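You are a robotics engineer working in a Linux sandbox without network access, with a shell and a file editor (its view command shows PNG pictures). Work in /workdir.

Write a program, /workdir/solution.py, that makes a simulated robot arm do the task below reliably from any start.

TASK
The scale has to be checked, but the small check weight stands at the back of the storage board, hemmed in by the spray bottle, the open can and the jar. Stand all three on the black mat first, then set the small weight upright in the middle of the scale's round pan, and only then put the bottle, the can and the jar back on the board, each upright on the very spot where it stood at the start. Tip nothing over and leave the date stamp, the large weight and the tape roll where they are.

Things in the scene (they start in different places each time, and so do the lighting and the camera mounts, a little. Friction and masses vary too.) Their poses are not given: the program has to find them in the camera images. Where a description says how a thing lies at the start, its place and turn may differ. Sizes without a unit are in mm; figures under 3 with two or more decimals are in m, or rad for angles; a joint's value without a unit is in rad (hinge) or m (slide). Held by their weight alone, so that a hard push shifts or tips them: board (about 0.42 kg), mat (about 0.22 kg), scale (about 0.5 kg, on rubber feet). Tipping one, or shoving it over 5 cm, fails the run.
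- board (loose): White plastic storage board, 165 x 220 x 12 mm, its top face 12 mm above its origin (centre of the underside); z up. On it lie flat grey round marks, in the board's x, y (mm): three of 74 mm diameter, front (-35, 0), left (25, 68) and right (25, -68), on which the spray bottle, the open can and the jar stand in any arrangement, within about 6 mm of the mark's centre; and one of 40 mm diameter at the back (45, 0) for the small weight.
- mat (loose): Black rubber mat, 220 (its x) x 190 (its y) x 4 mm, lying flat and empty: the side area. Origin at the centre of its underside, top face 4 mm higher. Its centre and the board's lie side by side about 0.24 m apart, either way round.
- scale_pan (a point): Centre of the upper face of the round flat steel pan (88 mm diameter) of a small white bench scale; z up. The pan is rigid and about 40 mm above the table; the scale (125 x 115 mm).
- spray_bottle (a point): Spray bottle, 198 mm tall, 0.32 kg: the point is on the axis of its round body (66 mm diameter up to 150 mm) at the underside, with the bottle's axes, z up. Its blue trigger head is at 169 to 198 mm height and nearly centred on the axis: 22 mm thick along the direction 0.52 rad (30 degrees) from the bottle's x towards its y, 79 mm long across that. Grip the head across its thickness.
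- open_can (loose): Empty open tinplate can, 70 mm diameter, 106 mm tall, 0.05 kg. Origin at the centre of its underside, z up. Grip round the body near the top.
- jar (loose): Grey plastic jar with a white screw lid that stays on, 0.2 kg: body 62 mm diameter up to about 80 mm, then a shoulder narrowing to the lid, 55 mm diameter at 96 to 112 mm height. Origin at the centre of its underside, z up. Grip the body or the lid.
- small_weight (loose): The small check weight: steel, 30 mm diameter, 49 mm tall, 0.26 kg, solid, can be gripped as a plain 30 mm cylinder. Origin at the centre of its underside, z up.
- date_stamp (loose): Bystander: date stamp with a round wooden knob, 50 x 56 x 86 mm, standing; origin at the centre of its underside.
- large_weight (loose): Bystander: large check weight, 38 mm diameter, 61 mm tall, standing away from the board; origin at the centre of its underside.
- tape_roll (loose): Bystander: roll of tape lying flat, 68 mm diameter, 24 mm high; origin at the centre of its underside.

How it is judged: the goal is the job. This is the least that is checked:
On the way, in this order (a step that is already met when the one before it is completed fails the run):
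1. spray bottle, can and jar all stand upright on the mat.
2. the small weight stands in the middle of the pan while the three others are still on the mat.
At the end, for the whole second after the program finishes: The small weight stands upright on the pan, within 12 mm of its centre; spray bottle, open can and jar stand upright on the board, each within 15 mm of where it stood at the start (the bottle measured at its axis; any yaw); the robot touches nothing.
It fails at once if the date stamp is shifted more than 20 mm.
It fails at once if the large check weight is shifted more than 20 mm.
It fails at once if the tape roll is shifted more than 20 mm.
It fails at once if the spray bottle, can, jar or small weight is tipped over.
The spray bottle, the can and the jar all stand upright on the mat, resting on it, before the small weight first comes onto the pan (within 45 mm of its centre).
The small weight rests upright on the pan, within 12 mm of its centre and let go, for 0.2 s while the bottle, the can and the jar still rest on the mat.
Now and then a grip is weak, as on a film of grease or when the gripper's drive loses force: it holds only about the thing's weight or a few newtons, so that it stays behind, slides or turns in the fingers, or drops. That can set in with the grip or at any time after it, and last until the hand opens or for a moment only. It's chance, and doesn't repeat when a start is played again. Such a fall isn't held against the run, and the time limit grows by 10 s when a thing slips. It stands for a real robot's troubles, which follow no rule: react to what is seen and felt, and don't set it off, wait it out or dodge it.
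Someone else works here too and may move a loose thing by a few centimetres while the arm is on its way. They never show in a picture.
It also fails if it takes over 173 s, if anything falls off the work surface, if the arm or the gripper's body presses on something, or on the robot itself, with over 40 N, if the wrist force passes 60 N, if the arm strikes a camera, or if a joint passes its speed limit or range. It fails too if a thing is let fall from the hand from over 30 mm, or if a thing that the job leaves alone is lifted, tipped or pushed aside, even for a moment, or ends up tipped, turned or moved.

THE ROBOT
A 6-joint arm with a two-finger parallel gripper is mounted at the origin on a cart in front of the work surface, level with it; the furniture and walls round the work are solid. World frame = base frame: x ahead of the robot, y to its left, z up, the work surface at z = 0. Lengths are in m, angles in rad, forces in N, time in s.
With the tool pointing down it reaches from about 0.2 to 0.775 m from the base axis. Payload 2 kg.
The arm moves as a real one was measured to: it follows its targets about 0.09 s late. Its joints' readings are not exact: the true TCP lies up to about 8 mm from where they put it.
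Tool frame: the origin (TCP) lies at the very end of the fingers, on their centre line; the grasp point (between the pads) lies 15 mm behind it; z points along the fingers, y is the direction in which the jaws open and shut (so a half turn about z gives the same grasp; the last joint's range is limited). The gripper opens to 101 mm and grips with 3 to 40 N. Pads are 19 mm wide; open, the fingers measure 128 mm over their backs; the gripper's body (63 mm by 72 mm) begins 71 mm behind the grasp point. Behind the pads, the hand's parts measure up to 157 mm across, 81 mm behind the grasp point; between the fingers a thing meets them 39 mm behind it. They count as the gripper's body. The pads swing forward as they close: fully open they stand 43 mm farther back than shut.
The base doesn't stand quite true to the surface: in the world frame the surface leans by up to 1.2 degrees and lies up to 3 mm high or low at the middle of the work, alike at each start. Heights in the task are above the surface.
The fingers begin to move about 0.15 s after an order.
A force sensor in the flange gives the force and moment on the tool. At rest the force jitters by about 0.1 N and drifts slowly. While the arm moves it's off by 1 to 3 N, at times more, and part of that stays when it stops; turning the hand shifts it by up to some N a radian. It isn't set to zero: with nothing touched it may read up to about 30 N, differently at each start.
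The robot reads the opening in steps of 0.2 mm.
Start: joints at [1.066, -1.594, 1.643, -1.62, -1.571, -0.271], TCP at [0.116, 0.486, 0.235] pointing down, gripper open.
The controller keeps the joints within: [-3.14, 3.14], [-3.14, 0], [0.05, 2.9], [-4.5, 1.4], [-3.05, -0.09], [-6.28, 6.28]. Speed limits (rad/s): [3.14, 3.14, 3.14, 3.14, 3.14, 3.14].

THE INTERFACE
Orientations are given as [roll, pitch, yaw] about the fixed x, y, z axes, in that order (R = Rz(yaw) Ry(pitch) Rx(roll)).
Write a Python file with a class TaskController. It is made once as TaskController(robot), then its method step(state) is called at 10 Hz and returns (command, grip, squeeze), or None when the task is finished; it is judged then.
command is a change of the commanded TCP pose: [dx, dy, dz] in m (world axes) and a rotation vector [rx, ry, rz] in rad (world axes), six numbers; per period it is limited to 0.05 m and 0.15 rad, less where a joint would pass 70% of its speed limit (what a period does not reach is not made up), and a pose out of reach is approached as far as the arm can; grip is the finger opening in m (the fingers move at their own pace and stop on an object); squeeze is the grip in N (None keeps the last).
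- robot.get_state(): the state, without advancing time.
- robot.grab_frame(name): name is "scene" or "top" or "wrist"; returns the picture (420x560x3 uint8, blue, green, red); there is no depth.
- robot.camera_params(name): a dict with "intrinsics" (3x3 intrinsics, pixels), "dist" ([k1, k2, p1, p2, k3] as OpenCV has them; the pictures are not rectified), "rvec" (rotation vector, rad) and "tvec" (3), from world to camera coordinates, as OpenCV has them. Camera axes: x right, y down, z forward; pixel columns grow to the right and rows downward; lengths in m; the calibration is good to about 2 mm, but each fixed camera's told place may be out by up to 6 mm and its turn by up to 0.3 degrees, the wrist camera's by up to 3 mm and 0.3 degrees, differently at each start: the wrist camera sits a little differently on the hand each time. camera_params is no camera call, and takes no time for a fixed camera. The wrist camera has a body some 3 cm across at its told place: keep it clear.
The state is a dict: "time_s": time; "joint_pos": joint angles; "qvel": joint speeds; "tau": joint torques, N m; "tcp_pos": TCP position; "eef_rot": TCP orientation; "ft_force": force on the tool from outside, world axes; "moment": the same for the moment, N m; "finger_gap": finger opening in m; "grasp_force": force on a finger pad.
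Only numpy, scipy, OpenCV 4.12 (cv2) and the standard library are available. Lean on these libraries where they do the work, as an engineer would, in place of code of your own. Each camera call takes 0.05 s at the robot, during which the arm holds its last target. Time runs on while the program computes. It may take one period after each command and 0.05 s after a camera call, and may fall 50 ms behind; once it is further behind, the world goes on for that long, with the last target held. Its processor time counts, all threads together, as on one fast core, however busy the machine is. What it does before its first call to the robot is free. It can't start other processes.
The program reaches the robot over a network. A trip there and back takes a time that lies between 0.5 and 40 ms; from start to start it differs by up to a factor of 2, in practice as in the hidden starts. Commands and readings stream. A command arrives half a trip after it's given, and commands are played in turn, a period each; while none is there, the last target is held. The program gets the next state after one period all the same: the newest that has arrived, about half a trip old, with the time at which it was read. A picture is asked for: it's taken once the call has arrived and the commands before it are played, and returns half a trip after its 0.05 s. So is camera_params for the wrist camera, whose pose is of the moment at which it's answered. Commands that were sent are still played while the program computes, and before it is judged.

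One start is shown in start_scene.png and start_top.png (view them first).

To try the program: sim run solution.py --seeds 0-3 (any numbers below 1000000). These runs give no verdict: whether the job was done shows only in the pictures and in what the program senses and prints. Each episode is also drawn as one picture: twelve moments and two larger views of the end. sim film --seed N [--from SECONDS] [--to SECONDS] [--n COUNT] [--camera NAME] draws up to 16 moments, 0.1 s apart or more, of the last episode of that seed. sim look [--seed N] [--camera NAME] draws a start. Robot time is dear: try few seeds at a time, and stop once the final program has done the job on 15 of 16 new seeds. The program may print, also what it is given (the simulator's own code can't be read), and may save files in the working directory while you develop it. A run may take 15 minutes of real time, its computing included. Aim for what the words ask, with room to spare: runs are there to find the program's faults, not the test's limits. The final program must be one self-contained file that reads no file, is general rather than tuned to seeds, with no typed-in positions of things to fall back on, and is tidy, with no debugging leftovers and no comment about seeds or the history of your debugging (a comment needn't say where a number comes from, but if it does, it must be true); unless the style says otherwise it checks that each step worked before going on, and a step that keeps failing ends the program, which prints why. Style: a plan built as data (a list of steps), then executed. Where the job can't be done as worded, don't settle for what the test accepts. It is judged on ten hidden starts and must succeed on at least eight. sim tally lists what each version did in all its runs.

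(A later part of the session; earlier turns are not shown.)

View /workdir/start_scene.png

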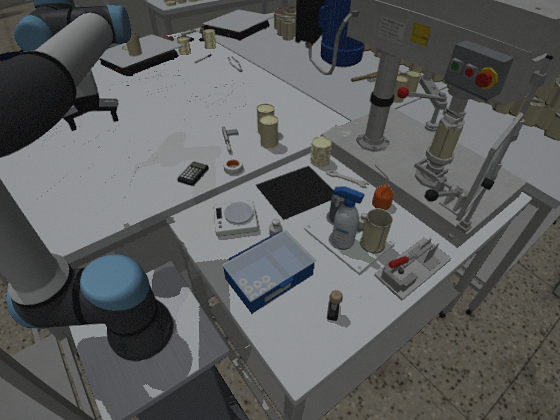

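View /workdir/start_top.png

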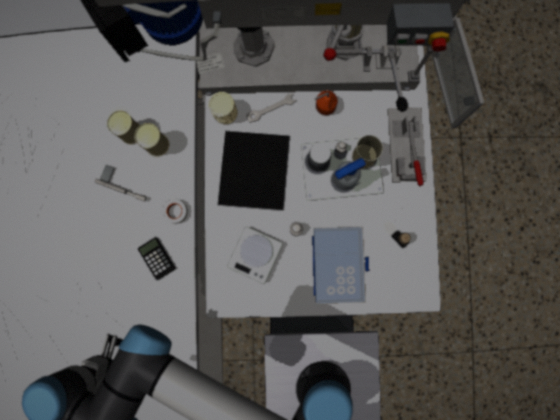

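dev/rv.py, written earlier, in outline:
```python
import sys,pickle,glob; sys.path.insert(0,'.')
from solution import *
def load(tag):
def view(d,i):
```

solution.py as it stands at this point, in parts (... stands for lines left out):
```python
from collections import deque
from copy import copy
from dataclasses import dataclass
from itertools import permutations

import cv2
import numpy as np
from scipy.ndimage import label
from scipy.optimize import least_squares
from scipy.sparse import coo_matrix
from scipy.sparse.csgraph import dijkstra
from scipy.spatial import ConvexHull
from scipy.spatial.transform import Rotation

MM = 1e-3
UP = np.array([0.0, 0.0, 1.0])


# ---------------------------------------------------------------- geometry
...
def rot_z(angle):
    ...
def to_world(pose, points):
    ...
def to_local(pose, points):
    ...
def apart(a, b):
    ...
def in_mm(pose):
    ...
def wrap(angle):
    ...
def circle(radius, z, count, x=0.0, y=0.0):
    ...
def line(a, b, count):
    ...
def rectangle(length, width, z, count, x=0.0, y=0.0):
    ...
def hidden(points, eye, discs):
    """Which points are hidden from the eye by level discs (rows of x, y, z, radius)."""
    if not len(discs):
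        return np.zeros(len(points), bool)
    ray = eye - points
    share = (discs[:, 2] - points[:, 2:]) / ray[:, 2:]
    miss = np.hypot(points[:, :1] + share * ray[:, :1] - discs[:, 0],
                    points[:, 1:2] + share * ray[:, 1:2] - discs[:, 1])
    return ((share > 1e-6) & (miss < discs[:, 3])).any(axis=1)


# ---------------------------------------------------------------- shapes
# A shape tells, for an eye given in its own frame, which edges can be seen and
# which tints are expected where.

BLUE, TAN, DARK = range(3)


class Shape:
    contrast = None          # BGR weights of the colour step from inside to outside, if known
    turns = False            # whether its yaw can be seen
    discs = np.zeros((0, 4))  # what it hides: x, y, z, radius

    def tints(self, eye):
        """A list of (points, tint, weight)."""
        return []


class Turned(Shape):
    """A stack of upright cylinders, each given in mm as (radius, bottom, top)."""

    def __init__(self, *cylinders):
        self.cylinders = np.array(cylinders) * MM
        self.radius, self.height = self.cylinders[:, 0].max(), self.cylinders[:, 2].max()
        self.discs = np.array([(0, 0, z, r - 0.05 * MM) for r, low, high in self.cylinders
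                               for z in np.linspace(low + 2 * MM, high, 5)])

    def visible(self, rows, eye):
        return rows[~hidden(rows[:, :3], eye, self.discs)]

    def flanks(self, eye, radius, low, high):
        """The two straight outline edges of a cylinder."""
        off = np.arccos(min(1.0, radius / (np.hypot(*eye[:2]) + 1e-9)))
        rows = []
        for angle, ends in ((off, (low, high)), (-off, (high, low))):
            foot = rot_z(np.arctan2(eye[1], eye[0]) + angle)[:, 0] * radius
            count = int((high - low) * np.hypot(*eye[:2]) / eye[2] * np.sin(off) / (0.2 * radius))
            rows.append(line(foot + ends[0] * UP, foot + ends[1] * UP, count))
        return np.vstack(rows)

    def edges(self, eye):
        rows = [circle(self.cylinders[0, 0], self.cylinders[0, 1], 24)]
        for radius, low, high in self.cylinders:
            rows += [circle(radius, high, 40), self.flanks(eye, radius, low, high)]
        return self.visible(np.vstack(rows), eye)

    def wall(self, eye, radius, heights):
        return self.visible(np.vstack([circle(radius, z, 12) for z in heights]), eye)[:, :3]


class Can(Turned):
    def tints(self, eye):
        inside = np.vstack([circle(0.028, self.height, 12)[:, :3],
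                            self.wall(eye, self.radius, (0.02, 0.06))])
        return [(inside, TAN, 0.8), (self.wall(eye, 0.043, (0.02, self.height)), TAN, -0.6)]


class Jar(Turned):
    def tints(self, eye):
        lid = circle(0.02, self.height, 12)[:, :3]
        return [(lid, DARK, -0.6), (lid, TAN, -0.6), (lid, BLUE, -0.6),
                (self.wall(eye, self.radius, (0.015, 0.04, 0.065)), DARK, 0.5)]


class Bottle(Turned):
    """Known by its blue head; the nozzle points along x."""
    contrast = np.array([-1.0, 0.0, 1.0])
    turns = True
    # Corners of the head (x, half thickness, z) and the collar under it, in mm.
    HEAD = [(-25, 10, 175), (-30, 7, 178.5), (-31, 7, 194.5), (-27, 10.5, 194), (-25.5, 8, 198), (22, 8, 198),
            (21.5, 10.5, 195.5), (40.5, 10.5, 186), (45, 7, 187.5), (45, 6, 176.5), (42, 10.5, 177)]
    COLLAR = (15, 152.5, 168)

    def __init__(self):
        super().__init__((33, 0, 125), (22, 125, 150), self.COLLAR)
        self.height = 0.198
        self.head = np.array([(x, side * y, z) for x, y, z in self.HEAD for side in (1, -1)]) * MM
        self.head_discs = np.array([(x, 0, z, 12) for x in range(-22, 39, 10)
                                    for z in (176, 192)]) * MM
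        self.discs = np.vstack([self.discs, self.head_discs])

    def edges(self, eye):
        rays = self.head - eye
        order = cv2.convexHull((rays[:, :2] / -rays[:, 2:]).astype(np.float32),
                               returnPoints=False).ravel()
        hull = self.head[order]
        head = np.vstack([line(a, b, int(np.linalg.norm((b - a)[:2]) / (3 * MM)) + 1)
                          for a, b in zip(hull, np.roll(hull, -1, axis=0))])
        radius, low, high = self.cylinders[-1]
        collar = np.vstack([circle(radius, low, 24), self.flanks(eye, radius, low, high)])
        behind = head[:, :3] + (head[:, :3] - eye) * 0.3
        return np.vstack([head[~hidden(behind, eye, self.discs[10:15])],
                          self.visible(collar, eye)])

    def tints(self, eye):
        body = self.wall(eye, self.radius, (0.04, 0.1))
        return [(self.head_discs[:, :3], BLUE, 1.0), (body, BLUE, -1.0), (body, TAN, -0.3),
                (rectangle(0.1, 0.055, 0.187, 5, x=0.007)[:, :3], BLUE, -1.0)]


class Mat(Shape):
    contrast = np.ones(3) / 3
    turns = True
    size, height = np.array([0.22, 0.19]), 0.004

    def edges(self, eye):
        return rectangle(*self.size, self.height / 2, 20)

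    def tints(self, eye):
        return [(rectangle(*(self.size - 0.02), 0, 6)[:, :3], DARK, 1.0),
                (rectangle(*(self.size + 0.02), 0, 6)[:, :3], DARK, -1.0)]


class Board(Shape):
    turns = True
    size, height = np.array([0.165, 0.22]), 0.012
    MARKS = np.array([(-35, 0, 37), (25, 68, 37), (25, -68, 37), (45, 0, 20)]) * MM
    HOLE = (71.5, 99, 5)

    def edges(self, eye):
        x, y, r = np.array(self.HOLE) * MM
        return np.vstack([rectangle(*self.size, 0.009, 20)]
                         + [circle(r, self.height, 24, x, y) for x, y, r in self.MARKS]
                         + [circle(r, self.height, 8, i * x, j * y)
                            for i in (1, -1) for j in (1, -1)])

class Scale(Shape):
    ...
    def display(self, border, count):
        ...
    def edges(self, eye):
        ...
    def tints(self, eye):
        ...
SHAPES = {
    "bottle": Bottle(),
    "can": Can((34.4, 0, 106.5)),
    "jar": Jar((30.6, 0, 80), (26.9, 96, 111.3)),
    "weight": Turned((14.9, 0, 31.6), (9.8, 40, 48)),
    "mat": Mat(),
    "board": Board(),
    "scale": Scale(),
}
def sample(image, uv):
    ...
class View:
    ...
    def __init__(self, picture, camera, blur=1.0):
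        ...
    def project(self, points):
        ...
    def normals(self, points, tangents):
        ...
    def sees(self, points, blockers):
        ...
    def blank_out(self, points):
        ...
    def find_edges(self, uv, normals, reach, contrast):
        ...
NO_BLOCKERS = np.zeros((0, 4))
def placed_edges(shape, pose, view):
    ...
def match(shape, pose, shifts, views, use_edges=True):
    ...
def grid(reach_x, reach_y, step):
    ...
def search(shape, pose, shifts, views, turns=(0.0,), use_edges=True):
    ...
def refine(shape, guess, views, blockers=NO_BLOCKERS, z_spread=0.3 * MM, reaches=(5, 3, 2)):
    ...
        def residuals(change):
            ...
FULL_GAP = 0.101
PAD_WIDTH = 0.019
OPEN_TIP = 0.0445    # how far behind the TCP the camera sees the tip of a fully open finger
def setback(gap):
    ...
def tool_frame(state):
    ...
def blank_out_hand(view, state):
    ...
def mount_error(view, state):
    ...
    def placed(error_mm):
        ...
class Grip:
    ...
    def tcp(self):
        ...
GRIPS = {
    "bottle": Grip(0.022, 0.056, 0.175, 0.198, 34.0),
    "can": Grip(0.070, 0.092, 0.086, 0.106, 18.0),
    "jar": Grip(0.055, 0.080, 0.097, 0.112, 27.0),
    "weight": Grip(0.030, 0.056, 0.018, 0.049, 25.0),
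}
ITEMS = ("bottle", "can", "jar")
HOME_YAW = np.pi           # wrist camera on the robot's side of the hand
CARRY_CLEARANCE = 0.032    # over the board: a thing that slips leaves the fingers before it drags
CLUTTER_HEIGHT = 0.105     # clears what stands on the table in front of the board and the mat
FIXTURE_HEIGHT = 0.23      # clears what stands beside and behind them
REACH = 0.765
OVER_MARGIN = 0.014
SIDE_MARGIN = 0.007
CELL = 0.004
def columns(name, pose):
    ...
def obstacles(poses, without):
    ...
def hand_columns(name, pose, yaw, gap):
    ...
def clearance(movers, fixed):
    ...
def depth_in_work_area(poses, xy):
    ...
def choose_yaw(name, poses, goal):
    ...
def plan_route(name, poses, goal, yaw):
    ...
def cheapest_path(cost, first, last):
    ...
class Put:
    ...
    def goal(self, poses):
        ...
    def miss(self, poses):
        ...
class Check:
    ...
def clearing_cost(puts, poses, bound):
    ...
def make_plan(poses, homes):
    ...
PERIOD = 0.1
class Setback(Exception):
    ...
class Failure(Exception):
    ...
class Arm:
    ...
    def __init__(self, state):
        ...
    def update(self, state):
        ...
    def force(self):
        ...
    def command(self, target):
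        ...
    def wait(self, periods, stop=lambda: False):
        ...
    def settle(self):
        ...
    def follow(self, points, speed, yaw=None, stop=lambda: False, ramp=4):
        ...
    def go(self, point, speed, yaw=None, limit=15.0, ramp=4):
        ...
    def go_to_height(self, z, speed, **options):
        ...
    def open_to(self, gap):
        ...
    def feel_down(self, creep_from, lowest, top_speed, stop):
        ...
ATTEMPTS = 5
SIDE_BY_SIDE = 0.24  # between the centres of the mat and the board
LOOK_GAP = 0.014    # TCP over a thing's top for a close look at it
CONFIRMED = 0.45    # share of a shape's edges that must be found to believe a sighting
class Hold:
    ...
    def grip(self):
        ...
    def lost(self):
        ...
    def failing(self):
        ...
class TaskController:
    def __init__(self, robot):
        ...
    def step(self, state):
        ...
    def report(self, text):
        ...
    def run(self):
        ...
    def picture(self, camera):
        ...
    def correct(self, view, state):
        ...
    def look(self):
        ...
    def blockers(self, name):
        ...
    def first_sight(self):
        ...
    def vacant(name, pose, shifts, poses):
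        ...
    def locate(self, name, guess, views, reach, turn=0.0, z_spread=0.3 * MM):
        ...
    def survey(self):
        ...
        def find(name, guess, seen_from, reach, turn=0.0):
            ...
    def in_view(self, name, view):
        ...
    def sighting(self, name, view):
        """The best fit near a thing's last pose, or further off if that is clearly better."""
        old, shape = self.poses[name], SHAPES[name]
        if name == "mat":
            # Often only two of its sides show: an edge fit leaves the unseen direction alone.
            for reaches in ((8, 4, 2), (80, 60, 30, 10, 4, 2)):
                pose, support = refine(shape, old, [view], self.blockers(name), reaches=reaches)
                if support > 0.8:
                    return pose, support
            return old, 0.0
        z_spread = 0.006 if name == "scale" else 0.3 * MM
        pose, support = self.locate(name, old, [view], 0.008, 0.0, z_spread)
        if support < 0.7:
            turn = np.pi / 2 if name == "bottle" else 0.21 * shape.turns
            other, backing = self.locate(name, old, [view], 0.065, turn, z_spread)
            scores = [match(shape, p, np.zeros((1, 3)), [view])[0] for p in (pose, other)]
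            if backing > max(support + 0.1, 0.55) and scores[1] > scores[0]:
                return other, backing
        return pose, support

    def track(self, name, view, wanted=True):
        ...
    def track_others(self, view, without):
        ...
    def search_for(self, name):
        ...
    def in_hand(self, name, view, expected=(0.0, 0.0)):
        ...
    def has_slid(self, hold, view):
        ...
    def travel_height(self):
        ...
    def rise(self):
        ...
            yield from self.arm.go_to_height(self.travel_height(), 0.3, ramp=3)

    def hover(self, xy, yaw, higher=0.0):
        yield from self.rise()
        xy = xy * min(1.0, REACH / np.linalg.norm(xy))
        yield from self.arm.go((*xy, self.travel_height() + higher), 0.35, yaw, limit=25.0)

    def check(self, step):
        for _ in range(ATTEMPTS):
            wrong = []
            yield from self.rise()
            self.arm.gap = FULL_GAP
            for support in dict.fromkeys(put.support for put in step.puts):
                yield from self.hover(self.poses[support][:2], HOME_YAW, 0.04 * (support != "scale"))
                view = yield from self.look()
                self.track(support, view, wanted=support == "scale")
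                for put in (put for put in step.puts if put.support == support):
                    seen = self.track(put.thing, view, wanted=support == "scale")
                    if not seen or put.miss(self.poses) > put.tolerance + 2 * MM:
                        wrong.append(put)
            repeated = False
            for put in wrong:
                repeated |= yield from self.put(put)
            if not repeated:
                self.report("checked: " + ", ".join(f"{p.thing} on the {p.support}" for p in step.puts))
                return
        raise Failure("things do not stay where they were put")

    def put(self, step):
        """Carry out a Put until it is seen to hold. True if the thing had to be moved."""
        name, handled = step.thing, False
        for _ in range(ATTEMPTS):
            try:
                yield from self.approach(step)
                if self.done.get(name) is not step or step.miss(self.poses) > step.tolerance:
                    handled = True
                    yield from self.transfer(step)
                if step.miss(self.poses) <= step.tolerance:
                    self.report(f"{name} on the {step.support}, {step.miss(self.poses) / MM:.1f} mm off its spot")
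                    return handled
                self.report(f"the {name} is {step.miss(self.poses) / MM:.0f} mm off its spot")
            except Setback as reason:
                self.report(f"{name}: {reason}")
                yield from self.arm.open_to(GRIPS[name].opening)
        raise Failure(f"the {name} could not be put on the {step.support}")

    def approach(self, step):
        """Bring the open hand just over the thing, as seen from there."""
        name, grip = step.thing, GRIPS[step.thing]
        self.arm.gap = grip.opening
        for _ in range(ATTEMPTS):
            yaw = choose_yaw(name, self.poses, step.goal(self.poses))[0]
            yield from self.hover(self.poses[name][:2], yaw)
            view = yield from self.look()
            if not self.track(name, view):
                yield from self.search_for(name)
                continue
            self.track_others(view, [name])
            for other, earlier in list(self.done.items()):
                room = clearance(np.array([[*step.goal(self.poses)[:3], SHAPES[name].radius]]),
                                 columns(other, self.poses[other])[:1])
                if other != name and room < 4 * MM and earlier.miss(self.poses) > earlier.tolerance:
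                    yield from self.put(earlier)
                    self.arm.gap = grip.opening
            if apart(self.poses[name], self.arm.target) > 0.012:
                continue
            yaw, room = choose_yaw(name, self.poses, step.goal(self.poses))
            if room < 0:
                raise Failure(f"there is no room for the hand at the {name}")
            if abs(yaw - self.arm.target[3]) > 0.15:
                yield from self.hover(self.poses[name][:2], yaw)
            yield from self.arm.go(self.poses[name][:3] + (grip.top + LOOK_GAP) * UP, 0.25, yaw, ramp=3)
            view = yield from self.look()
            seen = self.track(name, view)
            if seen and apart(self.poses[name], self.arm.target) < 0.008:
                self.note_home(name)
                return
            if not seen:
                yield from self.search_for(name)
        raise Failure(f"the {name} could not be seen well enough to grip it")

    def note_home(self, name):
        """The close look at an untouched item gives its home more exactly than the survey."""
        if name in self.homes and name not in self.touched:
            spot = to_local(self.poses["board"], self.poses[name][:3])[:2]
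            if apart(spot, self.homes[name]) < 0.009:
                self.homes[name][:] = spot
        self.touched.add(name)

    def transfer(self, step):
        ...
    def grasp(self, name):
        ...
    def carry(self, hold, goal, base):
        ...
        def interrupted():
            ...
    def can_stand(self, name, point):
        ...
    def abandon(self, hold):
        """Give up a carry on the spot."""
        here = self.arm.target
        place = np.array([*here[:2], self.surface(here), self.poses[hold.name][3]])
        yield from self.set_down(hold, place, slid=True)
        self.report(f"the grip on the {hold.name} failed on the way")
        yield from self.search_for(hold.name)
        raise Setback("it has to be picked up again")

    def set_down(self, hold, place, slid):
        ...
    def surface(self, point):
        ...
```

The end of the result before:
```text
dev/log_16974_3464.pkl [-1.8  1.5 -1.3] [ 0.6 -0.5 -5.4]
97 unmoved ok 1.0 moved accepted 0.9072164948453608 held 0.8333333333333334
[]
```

```bash
cd /workdir; python3 - <<'E'
s=open('solution.py').read()
def R(a,b):
    global s
    assert s.count(a)==1,(a,s.count(a)); s=s.replace(a,b)
def B(a,b,new):
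    global s
    i=s.index(a);j=s.index(b,i) if b else len(s); s=s[:i]+new+s[j:]
R('''            return old, 0.0
''','''            pose, support = self.locate(name, old, [view], 0.065, 0.21)
            return (pose, support) if support > 0.9 and self.in_view(name, view) > 0.6 else (old, 0.0)
''')
R('''        yield from self.set_down(hold, place, slid=True)
        self.report(f"the grip on the {hold.name} failed on the way")
        yield from self.search_for(hold.name)
        raise Setback("it has to be picked up again")
''','''        dropped = hold.lost()
        yield from self.set_down(hold, place, slid=True)
        if dropped:
            yield from self.search_for(hold.name)
        raise Setback("it slipped out of the fingers" if dropped else "the grip faded on the way")
''')
R('        if slid:\n','        if slid and not hold.lost():\n')
R('if room < 0:','if room < -0.006:')
B('    def check(self, step)','    def put(self','''    def check(self, step):
        """Carry out a Check: look from above, mend what is wrong, and look again."""
        for _ in range(ATTEMPTS):
            yield from self.rise()
            self.arm.gap = FULL_GAP
            doubtful, settled = [], True
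            for support in dict.fromkeys(put.support for put in step.puts):
                yield from self.hover(self.poses[support][:2], HOME_YAW, 0.0 if support == "scale" else 0.04)
                view = yield from self.look()
                settled &= self.track(support, view, wanted=support == "scale")
                for put in (put for put in step.puts if put.support == support):
                    seen = self.track(put.thing, view, wanted=support == "scale")
                    if not seen or put.miss(self.poses) > put.tolerance + 2 * MM:
                        doubtful.append(put)
            for put in doubtful:
                settled &= not (yield from self.put(put))
            if settled:
                self.report("checked: " + ", ".join(f"{p.thing} on the {p.support}" for p in step.puts))
                return
        raise Failure("the things could not be confirmed where they were put")

''')
s='''"""Check the scale: clear the board onto the mat, weigh the small weight, put the rest back.

The fixed cameras give a first rough layout. The wrist camera, calibrated on the
fingertips, then fits a model of each thing to the edges in its pictures. From that
survey a plan is built as a list of Put and Check steps, which are executed in turn.
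Every Put looks again before it grips and before it sets down, carries the thing along
the lowest free route, sets it down by feel, and is repeated until it is seen to hold.
"""
'''+s
open('solution.py','w').write(s)
E
cat solution.py | sed -n '355,1000p'; awk 'length>118' solution.py
```

```text
    """Fit the shape's edges to the views. Gives the pose and the share of edges confirmed."""
    pose, spread = guess, np.array([0.02, 0.02, z_spread, 0.3 if shape.turns else 1e-4])
    support = 0.0
    for reach in reaches:
        terms = []
        for view in views:
            points, tangents = placed_edges(shape, pose, view)
            keep = view.sees(points, blockers)
            if keep.sum() < 8:
                continue
            points, normals = points[keep], view.normals(points[keep], tangents[keep])
            uv = view.project(points)
            offset, weight = view.find_edges(uv, normals, reach, shape.contrast)
            motions = [*np.eye(3), np.cross(UP, points - pose[:3])]
            slopes = [((view.project(points + 1e-4 * m) - uv) * normals).sum(axis=1) / 1e-4
                      for m in motions]
            terms.append(np.c_[np.transpose(slopes), offset, weight])
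        if not terms:
            return guess, 0.0
        slopes, offset, weight = np.split(np.vstack(terms), (4, 5), axis=1)
        offset, weight = offset.ravel(), weight.ravel()

        def residuals(change):
            miss = (slopes @ (change * spread) - offset) / (0.3 * reach)
            robust = np.sign(miss) * np.sqrt(np.log1p(miss ** 2) * weight)
            return np.r_[robust, 3 * (change + (pose - guess) / spread)]

        change = least_squares(residuals, np.zeros(4), method="lm").x * spread
        pose = pose + change
        support = np.mean((np.abs(slopes @ change - offset) < 1.2) * np.minimum(2 * weight, 1))
    return pose, float(support)


# ---------------------------------------------------------------- the hand

FULL_GAP = 0.101
PAD_WIDTH = 0.019
OPEN_TIP = 0.0445    # how far behind the TCP the camera sees the tip of a fully open finger


def setback(gap):
    """How far the fingertips stand behind the TCP: they swing on 55 mm links."""
    return 0.055 * (0.9983 - np.sqrt(1 - min(0.0576 + gap / 0.11, 0.98) ** 2))


def tool_frame(state):
    return np.asarray(state["tcp_pos"]), Rotation.from_euler("xyz", state["eef_rot"]).as_matrix()


def blank_out_hand(view, state):
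    origin, axes = tool_frame(state)
    half, tip = state["finger_gap"] / 2, -setback(state["finger_gap"])
    knuckle = tip - 0.046
    # Each part is given by corners (half width along x, y, z) and mirrored in x and y.
    finger = [(0.0105, half - 0.001, tip + 0.001), (0.0105, half + 0.014, tip + 0.001),
              (0.011, half - 0.001, tip - 0.025), (0.012, half + 0.028, knuckle)]
    link = [(0.011, half + 0.001, tip - 0.03), (0.02, half + 0.012, knuckle + 0.006),
            (0.02, half + 0.032, knuckle + 0.006), (0.02, 0.035, -0.105), (0.011, 0.003, -0.088)]
    body = [(0.021, 0.0, -0.096), (0.021, 0.045, -0.096), (0.021, 0.045, -0.12)]
    for part in (finger, link, body):
        for side in (1, -1):
            corners = [(face * x, side * y, z) for x, y, z in part for face in (1, -1)]
            view.blank_out(np.array(corners) @ axes.T + origin)


def mount_error(view, state):
    """The wrist camera's true offset from its told place (tool axes), from the open fingertips."""
    origin, axes = tool_frame(state)
    x, z, pads = PAD_WIDTH / 2, -OPEN_TIP, []
    for side in (1, -1):
        y = side * state["finger_gap"] / 2
        outline = ([(x, y + side * 0.0115, z), (x, y + side * 0.0055, z)],
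                   [(x, y, z), (-x, y, z)], [(-x, y, z), (-x, y, z - 0.015)])
        pads += [line(*ends[::side], 8) for ends in outline]
    pads, error = np.vstack(pads), np.zeros(3)

    def placed(error_mm):
        return (pads[:, :3] - error_mm * MM) @ axes.T + origin

    for reach in (14, 6, 2):
        uv, normals = view.project(placed(error)), view.normals(placed(error), pads[:, 3:] @ axes.T)
        offset, weight = view.find_edges(uv, normals, reach, np.ones(3) / 3)
        found = uv + offset[:, None] * normals
        error = least_squares(lambda e: np.r_[((view.project(placed(e)) - found) * normals).sum(axis=1) * weight,
                                              e / 10], error, loss="soft_l1", f_scale=0.3).x
    return np.clip(error, -4, 4) * MM


# ---------------------------------------------------------------- grips and clearance
# Things and hand parts are upright columns, as rows of (x, y, z, radius): z is the
# top of an obstacle and the bottom of whatever moves.

@dataclass(frozen=True)
class Grip:
    width: float      # of the thing between the pads
    opening: float    # of the jaws on the way in and out
    tips: float       # height of the closed fingertips above the thing's underside
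    top: float        # height of the thing
    squeeze: float

    @property
    def tcp(self):
        """Height of the TCP above the thing's underside."""
        return self.tips - setback(self.width)


GRIPS = {
    "bottle": Grip(0.022, 0.056, 0.175, 0.198, 34.0),
    "can": Grip(0.070, 0.092, 0.086, 0.106, 18.0),
    "jar": Grip(0.055, 0.080, 0.097, 0.112, 27.0),
    "weight": Grip(0.030, 0.056, 0.018, 0.049, 25.0),
}
ITEMS = ("bottle", "can", "jar")

HOME_YAW = np.pi           # wrist camera on the robot's side of the hand
CARRY_CLEARANCE = 0.032    # over the board: a thing that slips leaves the fingers before it drags
CLUTTER_HEIGHT = 0.105     # clears what stands on the table in front of the board and the mat
FIXTURE_HEIGHT = 0.23      # clears what stands beside and behind them
REACH = 0.765
OVER_MARGIN = 0.014
SIDE_MARGIN = 0.007
CELL = 0.004


def columns(name, pose):
    rows = [(0, 0, GRIPS[name].top, SHAPES[name].radius)]
    if name == "bottle":
        rows += [(x, 0, GRIPS[name].top, 0.013) for x in (-0.022, 0.025, 0.037)]
    rows = np.array(rows)
    return np.c_[to_world(pose, rows[:, :3]), rows[:, 3]]


def obstacles(poses, without):
    return np.vstack([columns(n, poses[n]) for n in GRIPS if n != without])


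def hand_columns(name, pose, yaw, gap):
    """The hand's parts when it is at the gripping place of a thing."""
    tip, half = setback(GRIPS[name].width), gap / 2
    rows = np.array([(0, side * y, z, r) for side in (1, -1) for y, z, r in (
        (half + 0.006, tip, 0.012), (half + 0.009, tip + 0.026, 0.021), (0.012, 0.086, 0.038))]
        + [(0, 0, 0.17, 0.06), (0.083, 0.016, 0.15, 0.026)])
    tcp = np.array([pose[0], pose[1], pose[2] + GRIPS[name].tcp, yaw])
    return np.c_[to_world(tcp, rows[:, :3]), rows[:, 3]]


def clearance(movers, fixed):
    gaps = np.linalg.norm(movers[:, None, :2] - fixed[:, :2], axis=2) - movers[:, 3:] - fixed[:, 3]
    return gaps[movers[:, 2:3] < fixed[:, 2] + OVER_MARGIN / 2].min(initial=1.0)


def depth_in_work_area(poses, xy):
    """How far points lie inside the area spanned by the board and the mat, which is known to be free."""
    corners = np.vstack([to_world(poses[n], [(i * SHAPES[n].size[0] / 2, j * SHAPES[n].size[1] / 2, 0)
                                             for i in (1, -1) for j in (1, -1)]) for n in ("board", "mat")])
    faces = ConvexHull(corners[:, :2]).equations
    return -(xy @ faces[:, :2].T + faces[:, 2]).max(axis=-1)


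def choose_yaw(name, poses, goal):
    """The hand's yaw with the most room both at the thing and at its goal, and that room."""
    if name == "bottle":
        turns = wrap(poses[name][3] + np.array([0, np.pi]) - HOME_YAW)
        turns = turns[np.abs(turns) < 1.9]
    else:
        turns = np.linspace(-1.7, 1.7, 35)
    fixed, options = obstacles(poses, name), []
    for turn in turns:
        hands = [hand_columns(name, at, HOME_YAW + turn, GRIPS[name].opening) for at in (poses[name], goal)]
        room = min(clearance(hand, fixed) for hand in hands)
        fingers = np.vstack([hand[:6] for hand in hands])
        overhang = np.max(fingers[:, 3] - depth_in_work_area(poses, fingers[:, :2]) - 0.02, initial=0.0)
        if name == "weight":
            overhang = 0.0
        options.append((min(room, 0.025) - 0.3 * overhang - 0.003 * abs(turn), HOME_YAW + turn, room))
    return max(options)[1:]


def plan_route(name, poses, goal, yaw):
    """The lowest free way for a held thing: its underside's height, and the points (n x 2)."""
    start, fixed = poses[name], obstacles(poses, name)
    own = columns(name, start)[:1]
    own[:, 2] = start[2]
    movers = np.vstack([own, hand_columns(name, start, yaw, GRIPS[name].width)]) - (*start[:3], 0)
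    ends = np.array([start[:2], goal[:2]])
    corner = ends.min(axis=0) - 0.14
    count = ((ends.max(axis=0) + 0.14 - corner) / CELL).astype(int)
    xy = corner + CELL * np.stack(np.indices(count), axis=-1)
    first, last = (tuple(np.round((end - corner) / CELL).astype(int)) for end in ends)

    # Every limit holds up to some height, and has a map of the room it leaves.
    limits = [(o[2] - m[2] + OVER_MARGIN, np.linalg.norm(xy + m[:2] - o[:2], axis=-1) - m[3] - o[3])
              for m in movers for o in fixed if o[2] - m[2] > 0.02]
    off_area = depth_in_work_area(poses, xy) - own[0, 3] + 0.018
    limits.append((poses["board"][2] + CLUTTER_HEIGHT, off_area))
    front = min(poses[n][0] - SHAPES[n].size[0] / 2 for n in ("board", "mat"))
    limits.append((FIXTURE_HEIGHT, np.maximum(off_area + 0.02, front + 0.02 - xy[..., 0])))
    limits.append((np.inf, REACH - np.linalg.norm(xy, axis=-1)))
    lowest = max(poses["board"][2] + SHAPES["board"].height, start[2], goal[2]) + CARRY_CLEARANCE
    if min(off_area[first], off_area[last]) < -0.02:
        lowest = max(lowest, poses["board"][2] + CLUTTER_HEIGHT)

    for height in sorted({lowest, *(top for top, _ in limits if lowest < top < np.inf)}):
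        active = [room for top, room in limits if top > height]
        free = np.all([room >= min(SIDE_MARGIN, room[first], room[last]) for room in active], axis=0)
        regions = label(free, np.ones((3, 3)))[0]
        if regions[first] == regions[last]:
            break
    cost = 1 + 8 * np.clip(1 - np.min(active, axis=0) / 0.035, 0, 1) ** 2 + 1000 * ~free
    return height, np.vstack([ends[0], corner + CELL * cheapest_path(cost, first, last)[1:-1], ends[1]])


def cheapest_path(cost, first, last):
    index = np.arange(cost.size).reshape(cost.shape)
    inner, sources, targets, weights = index[2:-2, 2:-2].ravel(), [], [], []
    for di, dj in ((0, 1), (1, 0), (1, 1), (1, -1), (1, 2), (2, 1), (1, -2), (2, -1)):
        other = inner + di * cost.shape[1] + dj
        sources.append(inner)
        targets.append(other)
        weights.append(np.hypot(di, dj) * (cost.flat[inner] + cost.flat[other]))
    graph = coo_matrix((np.concatenate(weights), (np.concatenate(sources), np.concatenate(targets))),
                       shape=(cost.size, cost.size))
    before = dijkstra(graph, directed=False, indices=index[last], return_predecessors=True)[1]
    path = [index[first]]
    while path[-1] != index[last]:
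        path.append(before[path[-1]])
    return np.transpose(np.unravel_index(path, cost.shape))


# ---------------------------------------------------------------- the plan

@dataclass
class Put:
    """Stand a thing on a support, at a spot given in the support's frame."""
    thing: str
    support: str
    spot: np.ndarray
    tolerance: float

    def goal(self, poses):
        place = to_world(poses[self.support], (*self.spot, SHAPES[self.support].height))
        return np.append(place, poses[self.thing][3])

    def miss(self, poses):
        return apart(poses[self.thing], self.goal(poses))


@dataclass
class Check:
    """Look again at the results of earlier steps, and repeat those that no longer hold."""
    puts: list


def clearing_cost(puts, poses, bound):
    """The risk of taking things to the mat in this order: tight grips and high routes count."""
    poses, cost = dict(poses), 0.0
    for put in puts:
        goal = put.goal(poses)
        yaw, room = choose_yaw(put.thing, poses, goal)
        cost += 20 * max(0.0, 0.018 - room) + 5 * (room < 0.006)
        if cost >= bound:
            break
        height, route = plan_route(put.thing, poses, goal, yaw)
        cost += 3 * (height - goal[2]) + 0.2 * np.linalg.norm(np.diff(route, axis=0), axis=1).sum()
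        poses[put.thing] = goal
    return cost


def make_plan(poses, homes):
    near = np.sign(to_local(poses["mat"], poses["board"][:3])[1])
    far_back, far_front, near_middle = np.array([(0.055, -0.046), (-0.064, -0.046), (-0.004, 0.05)]) * (1, near)
    clear, least = None, np.inf
    for order in permutations(ITEMS):
        # The far spots fill first, and the tall bottle keeps off the front, where the weight passes.
        spots = (far_front, far_back, near_middle) if order[1] == "bottle" else (far_back, far_front, near_middle)
        puts = [Put(name, "mat", spot, 0.011) for name, spot in zip(order, spots)]
        cost = clearing_cost(puts, poses, least)
        if cost < least:
            clear, least = puts, cost
    weigh = Put("weight", "scale", np.zeros(2), 0.006)
    restore = [Put(put.thing, "board", homes[put.thing], 0.007) for put in reversed(clear)]
    return [*clear, Check(clear), weigh, *restore, Check([weigh, *restore])]


# ---------------------------------------------------------------- the arm

PERIOD = 0.1


class Setback(Exception):
    """An attempt went wrong in a way that another attempt may put right."""


class Failure(Exception):
    """The job cannot go on."""


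class Arm:
    """Motions of the downward pointing hand, as generators of one command per period."""

    def __init__(self, state):
        self.state = state
        self.target = np.array([*state["tcp_pos"], state["eef_rot"][2]])
        self.gap, self.squeeze = FULL_GAP, 20.0
        self.forces = deque([np.asarray(state["ft_force"])], maxlen=3)

    def update(self, state):
        self.state = state
        self.forces.append(np.asarray(state["ft_force"]))

    @property
    def force(self):
        return np.mean(self.forces, axis=0)

    def command(self, target):
        change, self.target = target - self.target, np.array(target)
        return [*change[:3], 0.0, 0.0, change[3]], self.gap, self.squeeze

    def wait(self, periods, stop=lambda: False):
        for _ in range(periods):
            yield self.command(self.target)
            if stop():
                return True
        return False

    def settle(self):
        """Wait for the arm to come to rest, and note if it fell short of its target."""
        yield from self.wait(2)
        yield from self.wait(8, lambda: np.abs(self.state["qvel"]).max() < 0.006)
        if np.linalg.norm(self.state["tcp_pos"] - self.target[:3]) > 3 * MM:
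            self.target[:3] = self.state["tcp_pos"]
        self.target[3] += wrap(self.state["eef_rot"][2] - self.target[3])

    def follow(self, points, speed, yaw=None, stop=lambda: False, ramp=4):
        """Run through the points with smoothed corners and ends. True if it was stopped early."""
        path = np.vstack([self.target[:3], points])
        along = np.r_[0, np.cumsum(np.linalg.norm(np.diff(path, axis=0), axis=1) + 1e-9)]
        turn = 0.0 if yaw is None else yaw - self.target[3]
< truncated lines 339-350 >
...traight move that backs away upwards if the hand meets something."""
        rest = self.force
        if (yield from self.follow([point], speed, yaw, ramp=ramp,
                                   stop=lambda: np.linalg.norm(self.forces[-1] - rest) > limit)):
            yield self.command(np.array([*(self.state["tcp_pos"] + 5 * MM * UP), self.target[3]]))
            raise Setback("the hand met something")

    def go_to_height(self, z, speed, **options):
        yield from self.go((*self.target[:2], z), speed, **options)

    def open_to(self, gap):
        self.gap = gap
        yield from self.wait(15, lambda: abs(self.state["finger_gap"] - gap) < 4 * MM)

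    def feel_down(self, creep_from, lowest, top_speed, stop):
        """Go down, ever more slowly, until the held thing is borne from below; take the pressure off."""
        rest, doubted = self.force[2], False
        step = 0.0
        while self.target[2] > lowest and not stop():
            step = min(step + 3 * MM, top_speed * PERIOD,
                       0.8 * MM + 0.25 * max(0.0, self.target[2] - creep_from))
            yield self.command(self.target - (0, 0, step, 0))
            push = self.forces[-1][2] - rest
            if push > (2.5 if step < 2 * MM else 4.0):
                yield self.command(np.array([*self.target[:2], self.state["tcp_pos"][2], self.target[3]]))
                if doubted or push > 6.0 or self.forces[-1][2] - rest > 2.0:
                    return
                doubted, step = True, 0.0


# ---------------------------------------------------------------- the job

ATTEMPTS = 5
SIDE_BY_SIDE = 0.24  # between the centres of the mat and the board
LOOK_GAP = 0.014    # TCP over a thing's top for a close look at it
CONFIRMED = 0.45    # share of a shape's edges that must be found to believe a sighting


@dataclass
class Hold:
    """A thing in the hand, and how it looked just after the jaws closed."""
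    arm: Arm
    name: str
    offset: np.ndarray
    support: float

    @property
    def grip(self):
        return GRIPS[self.name]

    def lost(self):
        return self.arm.state["finger_gap"] < self.grip.width - 0.006

    def failing(self):
        return self.lost() or self.arm.state["grasp_force"] < 0.55 * self.grip.squeeze


class TaskController:
    def __init__(self, robot):
        self.robot = robot
        self.arm = Arm(robot.get_state())
        self.mount = np.zeros(3)
        self.poses, self.homes, self.done = {}, {}, {}
        self.touched = set()
        self.job = self.run()

    def step(self, state):
        self.arm.update(state)
        try:
            return next(self.job, None)
        except (Failure, Setback) as reason:
            self.report(f"giving up: {reason}")
            return None

    def report(self, text):
        print(f"{self.arm.state['time_s']:6.1f} s  {text}")

    def run(self):
        yield from self.survey()
        for step in make_plan(self.poses, self.homes):
            yield from self.put(step) if isinstance(step, Put) else self.check(step)
        yield from self.rise()
        self.report("job done")

    # ---- seeing

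    def picture(self, camera):
        image = self.robot.grab_frame(camera)
        return View(image, self.robot.camera_params(camera), 1.5 if camera == "wrist" else 1.0)

    def correct(self, view, state):
        view.eye = view.eye + tool_frame(state)[1] @ self.mount
        blank_out_hand(view, state)
        return view

    def look(self):
        yield from self.arm.settle()
        return self.correct(self.picture("wrist"), self.arm.state)

    def blockers(self, name):
        """What the other things hide."""
        return np.vstack([NO_BLOCKERS] + [
            np.c_[to_world(self.poses[n], SHAPES[n].discs[:, :3]), SHAPES[n].discs[:, 3]]
            for n in GRIPS if n != name and n in self.poses])

    def first_sight(self):
        """Rough poses of the larger things, from the fixed cameras."""
        views = [self.picture("top"), self.picture("scene")]
        ahead = np.array([0.55, 0.0, 0.0, 0.0])
        mat = search(SHAPES["mat"], ahead, grid(0.2, 0.32, 0.008), views[:1], use_edges=False)[0]
        mat = search(SHAPES["mat"], mat, grid(0.021, 0.021, 0.003), views, np.arange(-0.35, 0.36, 0.05))[0]
        seen = {"mat": mat}
        beside = np.vstack([grid(0.12, 0.132, 0.004) + (0, side * SIDE_BY_SIDE, SHAPES["board"].height)
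                            for side in (1, -1)])
        seen["bottle"] = search(SHAPES["bottle"], mat, beside[::3], views, np.arange(8) * np.pi / 4, False)[0]
        seen["bottle"] = search(SHAPES["bottle"], seen["bottle"], grid(0.016, 0.016, 0.002), views,
                                np.arange(16) * np.pi / 8)[0]
        beside = beside[beside[:, 1] * (seen["bottle"][1] - mat[1]) > 0]
        for name in ("can", "jar"):
            seen[name] = search(SHAPES[name], mat, self.vacant(name, mat, beside, seen), views)[0]
        sides = [search(SHAPES["scale"], np.array([0.42, y, 0, 0]), grid(0.16, 0.162, 0.006), views,
                        np.arange(-0.6, 0.61, 0.3)) for y in (0.16, -0.16)]
        seen["scale"] = max(sides, key=lambda found: found[1])[0]
        return seen

    @staticmethod
    def vacant(name, pose, shifts, poses):
        """The shifts that would not put a thing inside another."""
        for other in GRIPS.keys() & poses.keys() - {name}:
            least = SHAPES[name].radius + SHAPES[other].radius - 0.008
            shifts = shifts[np.linalg.norm(pose[:2] + shifts[:, :2] - poses[other][:2], axis=1) > least]
        return shifts

    def locate(self, name, guess, views, reach, turn=0.0, z_spread=0.3 * MM):
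        """Search round a guess and fit. Gives the pose and the share of edges confirmed."""
        shape, pose = SHAPES[name], guess
        shifts = grid(reach, reach, 0.002 if not shape.turns or reach < 0.03 else 0.003)
        if name in GRIPS and reach > 0.02:
            shifts = self.vacant(name, guess, shifts, self.poses)
        if name == "bottle":
            pose = search(shape, pose, shifts, views, np.arange(-turn, turn + 0.01, np.pi / 6), False)[0]
            pose = search(shape, pose, grid(0.014, 0.014, 0.002), views,
                          np.add.outer((0, np.pi) if turn > 1 else 0, np.arange(-0.3, 0.31, 0.1)).ravel())[0]
        else:
            pose = search(shape, pose, shifts, views, np.linspace(-turn, turn, 2 * round(turn / 0.07) + 1))[0]
        return refine(shape, pose, views, self.blockers(name), z_spread)

    def survey(self):
        """Find everything with the wrist camera and note where the three items belong."""
        first = self.first_sight()
        across = np.array([0.0, np.sign(first["bottle"][1] - first["mat"][1])])
        between = first["mat"][:2] + SIDE_BY_SIDE * across
        stops = {"scale": first["scale"][:2] + (0.01, 0), "mat": first["mat"][:2],
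                 "near": between - 0.05 * across - (0.02, 0), "far": between + 0.05 * across + (0.02, 0)}
        views, states = {}, {}
        for stop, xy in stops.items():
            yield from self.arm.go((*xy, 0.28), 0.32, HOME_YAW, limit=25.0)
            yield from self.arm.settle()
            views[stop], states[stop] = self.picture("wrist"), self.arm.state
        # In the brightest of all views only the fingers, which move with the camera, stay dark.
        fingers = copy(views["far"])
        fingers.image = np.max([view.image for view in views.values()], axis=0)
        self.mount = mount_error(fingers, states["far"])
        for stop in stops:
            self.correct(views[stop], states[stop])

        def find(name, guess, seen_from, reach, turn=0.0):
            self.poses[name], support = self.locate(name, guess, [views[s] for s in seen_from], reach, turn, 0.01)
            self.report(f"{name} at {in_mm(self.poses[name])}, edges confirmed {support:.2f}")
            if support < 0.25 and name != "weight":
                raise Failure(f"the {name} was not found")

        on_board = ("mat", "near", "far")
        find("mat", first["mat"], ["mat"], 0.06, 0.21)
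        find("scale", first["scale"] + (0, 0, self.poses["mat"][2], 0), ["scale"], 0.06, 0.28)
        middle = np.array([*between, self.poses["mat"][2] + SHAPES["board"].height, 0.0])
        find("bottle", first["bottle"], on_board, 0.06, np.pi / 2)
        find("can", middle, on_board[1:], 0.13)
        find("jar", middle, on_board[1:], 0.13)
        middle[:2] = np.mean([self.poses[name][:2] for name in ITEMS], axis=0)
        find("board", middle - (0, 0, SHAPES["board"].height, 0), on_board[1:], 0.028, 0.28)
        middle[:2] = self.poses["board"][:2]
        find("weight", middle, on_board[1:], 0.11)
        level = np.median([self.poses[name][2] for name in GRIPS] + [self.poses["board"][2] + SHAPES["board"].height])
        for name in GRIPS:
            self.poses[name][2] = level
        self.poses["board"][2] = level - SHAPES["board"].height

        drift = np.median([self.poses[name][:3] - first[name][:3] for name in first], axis=0)
        for name in ITEMS:
            now, then = (to_local(self.poses["board"], p)[:2] for p in (self.poses[name][:3], first[name][:3] + drift))
            off_mark = [np.linalg.norm(Board.MARKS[:3, :2] - p, axis=1).min() for p in (now, then)]
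            moved = 0.013 < apart(now, then) < 0.07 and off_mark[1] < 0.012 < off_mark[0]
            self.homes[name] = then if moved else now
            if moved:
                self.report(f"the {name} has been moved {apart(now, then) / MM:.0f} mm since the start")

    def in_view(self, name, view):
        points = placed_edges(SHAPES[name], self.poses[name], view)[0]
        return view.sees(points, self.blockers(name)).mean()

    def sighting(self, name, view):
        """The best fit near a thing's last pose, or further off if that is clearly better."""
        old, shape = self.poses[name], SHAPES[name]
        if name == "mat":
            # Often only two of its sides show: an edge fit leaves the unseen direction alone.
            for reaches in ((8, 4, 2), (80, 60, 30, 10, 4, 2)):
                pose, support = refine(shape, old, [view], self.blockers(name), reaches=reaches)
                if support > 0.8:
                    return pose, support
            pose, support = self.locate(name, old, [view], 0.065, 0.21)
            return (pose, support) if support > 0.9 and self.in_view(name, view) > 0.6 else (old, 0.0)
        z_spread = 0.006 if name == "scale" else 0.3 * MM
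        pose, support = self.locate(name, old, [view], 0.008, 0.0, z_spread)
        if support < 0.7:
            turn = np.pi / 2 if name == "bottle" else 0.21 * shape.turns
            other, backing = self.locate(name, old, [view], 0.065, turn, z_spread)
            scores = [match(shape, p, np.zeros((1, 3)), [view])[0] for p in (pose, other)]
            if backing > max(support + 0.1, 0.55) and scores[1] > scores[0]:
                return other, backing
        return pose, support

    def track(self, name, view, wanted=True):
        """Follow a thing or a support that may have been moved. False if it is not confirmed.

        A small change is taken over only for a wanted thing, which is seen from straight above.
        """
        pose, support = self.sighting(name, view)
        shift = apart(pose, self.poses[name])
        moved = shift > 0.009
        if support < (0.65 if moved and not wanted else CONFIRMED):
            return False
        if moved:
            self.report(f"the {name} stands {shift / MM:.0f} mm from where it was expected")
        if moved or wanted:
            self.poses[name] = pose
        return True

    def track_others(self, view, without):
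        for name in ("mat", "board", *GRIPS):
            if name not in without and self.in_view(name, view) > (0.6 if name in GRIPS else 0.4):
                self.track(name, view, wanted=False)

    def search_for(self, name):
        """Find a thing that is not where it was, from two sides, whatever it now stands on."""
        around, views = self.poses[name], []
        for side in (-0.04, 0.04):
            yield from self.hover(around[:2] + (0, side), HOME_YAW, 0.04)
            views.append((yield from self.look()))
        table = self.poses["board"][2]
        levels = (0.0, 0.012, 0.04, 0.055, 0.07) if name == "weight" else (0.006,)
        found = [self.locate(name, np.array([*around[:2], table + z, around[3]]), views, 0.12,
                             np.pi / 2 * SHAPES[name].turns, 0.01) for z in levels]
        pose, support = max(found, key=lambda f: f[1] + match(SHAPES[name], f[0], np.zeros((1, 3)), views)[0])
        if support < 0.35:
            raise Failure(f"the {name} is nowhere to be seen standing upright")
        self.poses[name] = pose
        self.report(f"found the {name} at {in_mm(pose)}, edges confirmed {support:.2f}")

    def in_hand(self, name, view, expected=(0.0, 0.0)):
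        """Where the held thing appears to be relative to the TCP; sliding down shows as a shift too."""
        self.poses[name][:3] = self.arm.state["tcp_pos"] + (*expected, -GRIPS[name].tcp)
        pose, support = refine(SHAPES[name], self.poses[name], [view], reaches=(5, 3, 2))
        return pose[:2] - self.arm.state["tcp_pos"][:2], support

    def has_slid(self, hold, view):
        offset, support = self.in_hand(hold.name, view, hold.offset)
        return apart(offset, hold.offset) > 2 * MM or support < 0.6 * hold.support

    # ---- moving

    def travel_height(self):
        return self.poses["board"][2] + SHAPES["board"].height + GRIPS["bottle"].top + 0.03

    def rise(self):
        if self.arm.target[2] < self.travel_height() - MM:
            yield from self.arm.go_to_height(self.travel_height(), 0.3, ramp=3)

    def hover(self, xy, yaw, higher=0.0):
        yield from self.rise()
        xy = xy * min(1.0, REACH / np.linalg.norm(xy))
        yield from self.arm.go((*xy, self.travel_height() + higher), 0.35, yaw, limit=25.0)

    def check(self, step):
        """Carry out a Check: look from above, mend what is wrong, and look again."""
        for _ in range(ATTEMPTS):
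            yield from self.rise()
            self.arm.gap = FULL_GAP
            doubtful, settled = [], True
            for support in dict.fromkeys(put.support for put in step.puts):
                yield from self.hover(self.poses[support][:2], HOME_YAW, 0.0 if support == "scale" else 0.04)
                view = yield from self.look()
                settled &= self.track(support, view, wanted=support == "scale")
                for put in (put for put in step.puts if put.support == support):
                    seen = self.track(put.thing, view, wanted=support == "scale")
                    if not seen or put.miss(self.poses) > put.tolerance + 2 * MM:
                        doubtful.append(put)
            now, then = (to_local(self.poses["board"], p)[:2] for p in (self.poses[name][:3], first[name][:3] + drift))
```

```bash
cd /workdir; python3 - <<'E'
s=open('solution.py').read()
def R(a,b):
    global s
    assert s.count(a)==1,(a,s.count(a)); s=s.replace(a,b)
def B(a,b,new):
    global s
    i=s.index(a);j=s.index(b,i) if b else len(s); s=s[:i]+new+s[j:]
B('def depth_in_work_area','def choose_yaw','''def depth_in_work_area(poses, xy):
    """How far points lie inside the outline round the board, the mat and the gap between them."""
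    right, left = sorted(("board", "mat"), key=lambda name: poses[name][1])
    corners = {right: [(-1, 1), (-1, -1), (1, -1), (1, 1)], left: [(1, -1), (1, 1), (-1, 1), (-1, -1)]}
    outline = np.float32([to_world(poses[name], (*(SHAPES[name].size / 2 * corner), 0))[:2]
                          for name in corners for corner in corners[name]])
    depths = [cv2.pointPolygonTest(outline, point, True) for point in xy.reshape(-1, 2).tolist()]
    return np.reshape(depths, xy.shape[:-1])


''')
R('from scipy.spatial import ConvexHull\n','')
R('''        fingers = np.vstack([hand[:6] for hand in hands])
        overhang = np.max(fingers[:, 3] - depth_in_work_area(poses, fingers[:, :2]) - 0.02, initial=0.0)
        if name == "weight":
            overhang = 0.0
''','''        overhang = 0.0
        if name in ITEMS:
            low = np.vstack([hand[:6] for hand in hands])
            overhang = np.max(low[:, 3] - depth_in_work_area(poses, low[:, :2]) - 0.02, initial=0.0)
''')
R('''    """The hand's parts when it is at the gripping place of a thing."""''','''    """The hand at a thing's gripping place: pad, knuckle and body each side, then wrist and camera."""''')
R('''def clearance(movers, fixed):
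''','''def clearance(movers, fixed):
    """The least sideways gap between columns that overlap in height."""
''')
R('''def cheapest_path(cost, first, last):
''','''def cheapest_path(cost, first, last):
    """The cells of the cheapest way across a grid of costs."""
''')
R('''    """The close look at an untouched item gives its home more exactly than the survey."""''' ,'''    """Refine an untouched item's home, which its Put step shares, from the close look."""''')
B('        level = np.median([self.poses[name][2]','    def in_view','''        board_top = self.poses["board"][2] + SHAPES["board"].height
        level = np.median([board_top, *(self.poses[name][2] for name in GRIPS)])
        self.poses["board"][2] += level - board_top
        for name in GRIPS:
            self.poses[name][2] = level
        self.find_homes(first)

    def find_homes(self, first):
        """Where the items stood at the start, in the board's frame, even if one has been moved since."""
        drift = np.median([self.poses[name][:3] - first[name][:3] for name in first], axis=0)
        for name in ITEMS:
            now, then = to_local(self.poses["board"], [self.poses[name][:3], first[name][:3] + drift])[:, :2]
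            off_mark = [np.linalg.norm(Board.MARKS[:3, :2] - p, axis=1).min() for p in (now, then)]
            moved = 0.013 < apart(now, then) < 0.07 and off_mark[1] < 0.012 < off_mark[0]
            self.homes[name] = then if moved else now
            if moved:
                self.report(f"the {name} has been moved {apart(now, then) / MM:.0f} mm since the start")

''')
B('ATTEMPTS = 5','@dataclass\nclass Hold','''ATTEMPTS = 5
SIDE_BY_SIDE = 0.24    # between the centres of the mat and the board
LOOK_GAP = 0.014       # TCP over a thing's top for a close look at it
CONFIRMED = 0.45       # share of a shape's edges that must be found to believe a sighting


''')
R('''    HOLE = (71.5, 99, 5)

    def edges(self, eye):
        x, y, r = np.array(self.HOLE) * MM
        return np.vstack([rectangle(*self.size, 0.009, 20)]
                         + [circle(r, self.height, 24, x, y) for x, y, r in self.MARKS]
                         + [circle(r, self.height, 8, i * x, j * y)
                            for i in (1, -1) for j in (1, -1)])
''','''
    def edges(self, eye):
        marks = [circle(r, self.height, 24, x, y) for x, y, r in self.MARKS]
        corner_dots = [circle(0.005, self.height, 8, x, y) for x in (0.0715, -0.0715) for y in (0.099, -0.099)]
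        return np.vstack([rectangle(*self.size, 0.009, 20), *marks, *corner_dots])
''')
R('''        self.head_discs = np.array''','''        self.collar_discs = self.discs[-5:]
        self.head_discs = np.array''');R('self.discs[10:15]','self.collar_discs')
R('''    discs = np.zeros((0, 4))  # what it hides: x, y, z, radius
''','')
R('''    contrast = None          # BGR weights of the colour step from inside to outside, if known
    turns = False            # whether''','''    contrast = None    # BGR weights of the colour step from inside to outside, if known
    turns = False      # whether''')
R('''        self.discs = np.array([(0, 0, z, r - 0.05''','''        # The discs stand for the solid where it matters what it hides.
        self.discs = np.array([(0, 0, z, r - 0.05''')
open('solution.py','w').write(s)
E
cat > dev/t5.py <<'E'
import sys,time; sys.path.insert(0,'dev')
from rv import *
for f in sorted(glob.glob('dev/log_*')):
    P=load(f[8:-4])['poses'];t=time.process_time()
    plan=make_plan(P,{n:to_local(P['board'],P[n][:3])[:2] for n in ITEMS}); o=f'{time.process_time()-t:.1f}s'
    for s in plan:
        if isinstance(s,Put):
            g=s.goal(P);y,room=choose_yaw(s.thing,P,g);h,r=plan_route(s.thing,P,g,y);o+=f' | {s.thing[0]} r{min(room,.099)*1e3:.0f} h{h*1e3:.0f} o{(SHAPES[s.thing].radius-depth_in_work_area(P,r).min())*1e3:.0f}';P[s.thing]=g
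    print(o)
E
OMP_NUM_THREADS=1 python3 dev/t5.py
```

```text
0.3s | c r19 h40 o-12 | b r99 h40 o-16 | j r25 h40 o-11 | w r99 h101 o201 | j r25 h40 o-11 | b r99 h40 o-16 | c r19 h40 o-12
0.3s | b r99 h39 o-16 | c r32 h39 o-12 | j r26 h39 o-10 | w r99 h100 o129 | j r26 h39 o-10 | c r32 h39 o-12 | b r99 h39 o-16
0.4s | c r27 h41 o-15 | j r20 h41 o-12 | b r99 h41 o-11 | w r95 h102 o117 | b r99 h41 o-15 | j r20 h41 o-12 | c r27 h41 o-15
0.3s | b r99 h40 o-16 | c r37 h40 o-12 | j r25 h40 o-12 | w r90 h101 o94 | j r25 h40 o-12 | c r37 h40 o-12 | b r99 h40 o-16
0.4s | j r27 h38 o-18 | c r24 h38 o-12 | b r99 h38 o-5 | w r99 h99 o106 | b r99 h38 o-5 | c r24 h38 o-12 | j r27 h38 o-18
0.3s | j r21 h39 o-15 | b r99 h39 o-13 | c r27 h39 o-8 | w r94 h100 o112 | c r27 h39 o-9 | b r99 h39 o-13 | j r21 h39 o-15
0.3s | c r21 h41 o-12 | b r99 h41 o-16 | j r26 h41 o-13 | w r99 h102 o112 | j r26 h41 o-13 | b r99 h41 o-16 | c r21 h41 o-12
0.3s | b r99 h41 o-16 | c r36 h41 o-12 | j r27 h41 o-14 | w r96 h102 o118 | j r27 h41 o-14 | c r36 h41 o-12 | b r99 h41 o-16
0.3s | b r99 h41 o-15 | c r42 h41 o-12 | j r27 h41 o-14 | w r46 h102 o160 | j r27 h41 o-14 | c r42 h41 o-12 | b r99 h41 o-16
0.3s | c r44 h42 o-15 | j r21 h42 o-14 | b r99 h42 o-9 | w r94 h103 o114 | b r99 h42 o-11 | j r21 h42 o-14 | c r44 h42 o-15
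0.3s | c r31 h43 o-15 | j r23 h43 o-14 | b r99 h43 o-9 | w r99 h104 o133 | b r99 h43 o-9 | j r23 h43 o-14 | c r31 h43 o-15
0.3s | b r99 h40 o-16 | c r29 h40 o-10 | j r25 h40 o-10 | w r98 h101 o149 | j r25 h40 o-10 | c r29 h40 o-12 | b r99 h40 o-16
0.3s | j r25 h35 o-15 | b r99 h66 o0 | c r26 h35 o-13 | w r99 h96 o206 | c r26 h35 o-13 | b r99 h35 o0 | j r25 h35 o-15
0.3s | b r99 h40 o-16 | j r28 h40 o-15 | c r25 h40 o-7 | w r98 h101 o110 | c r25 h40 o-7 | j r28 h40 o-15 | b r99 h40 o-16
0.2s | b r99 h40 o5 | c r38 h40 o9 | j r26 h40 o-29 | w r99 h101 o175 | j r26 h40 o-28 | c r38 h40 o9 | b r99 h40 o5
0.3s | b r99 h38 o-16 | j r26 h38 o-15 | c r27 h38 o-7 | w r99 h99 o133 | c r27 h38 o-7 | j r26 h38 o-15 | b r99 h38 o-16
0.3s | b r99 h40 o4 | j r46 h40 o-15 | c r28 h40 o-8 | w r99 h101 o127 | c r28 h40 o-8 | j r46 h40 o-15 | b r99 h40 o4
0.3s | b r99 h41 o4 | j r25 h41 o1 | c r28 h41 o-22 | w r99 h102 o208 | c r28 h41 o-21 | j r25 h41 o1 | b r99 h41 o4
0.3s | c r43 h41 o-15 | j r18 h41 o-14 | b r99 h41 o-9 | w r96 h102 o177 | b r99 h41 o-14 | j r18 h41 o-14 | c r43 h41 o-15
0.3s | b r99 h41 o-16 | j r26 h41 o-15 | c r26 h41 o-10 | w r89 h102 o101 | c r26 h41 o-10 | j r26 h41 o-15 | b r99 h41 o-16
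0.3s | b r99 h40 o-16 | j r27 h40 o-15 | c r28 h40 o-9 | w r94 h101 o116 | c r28 h40 o-9 | j r27 h40 o-15 | b r99 h40 o-16
0.3s | j r26 h42 o-18 | c r15 h42 o-10 | b r99 h42 o-10 | w r99 h103 o179 | b r99 h42 o-14 | c r15 h42 o-10 | j r26 h42 o-18
0.3s | b r99 h42 o4 | j r36 h42 o2 | c r23 h42 o-22 | w r99 h103 o130 | c r23 h42 o-22 | j r36 h42 o2 | b r99 h42 o4
```

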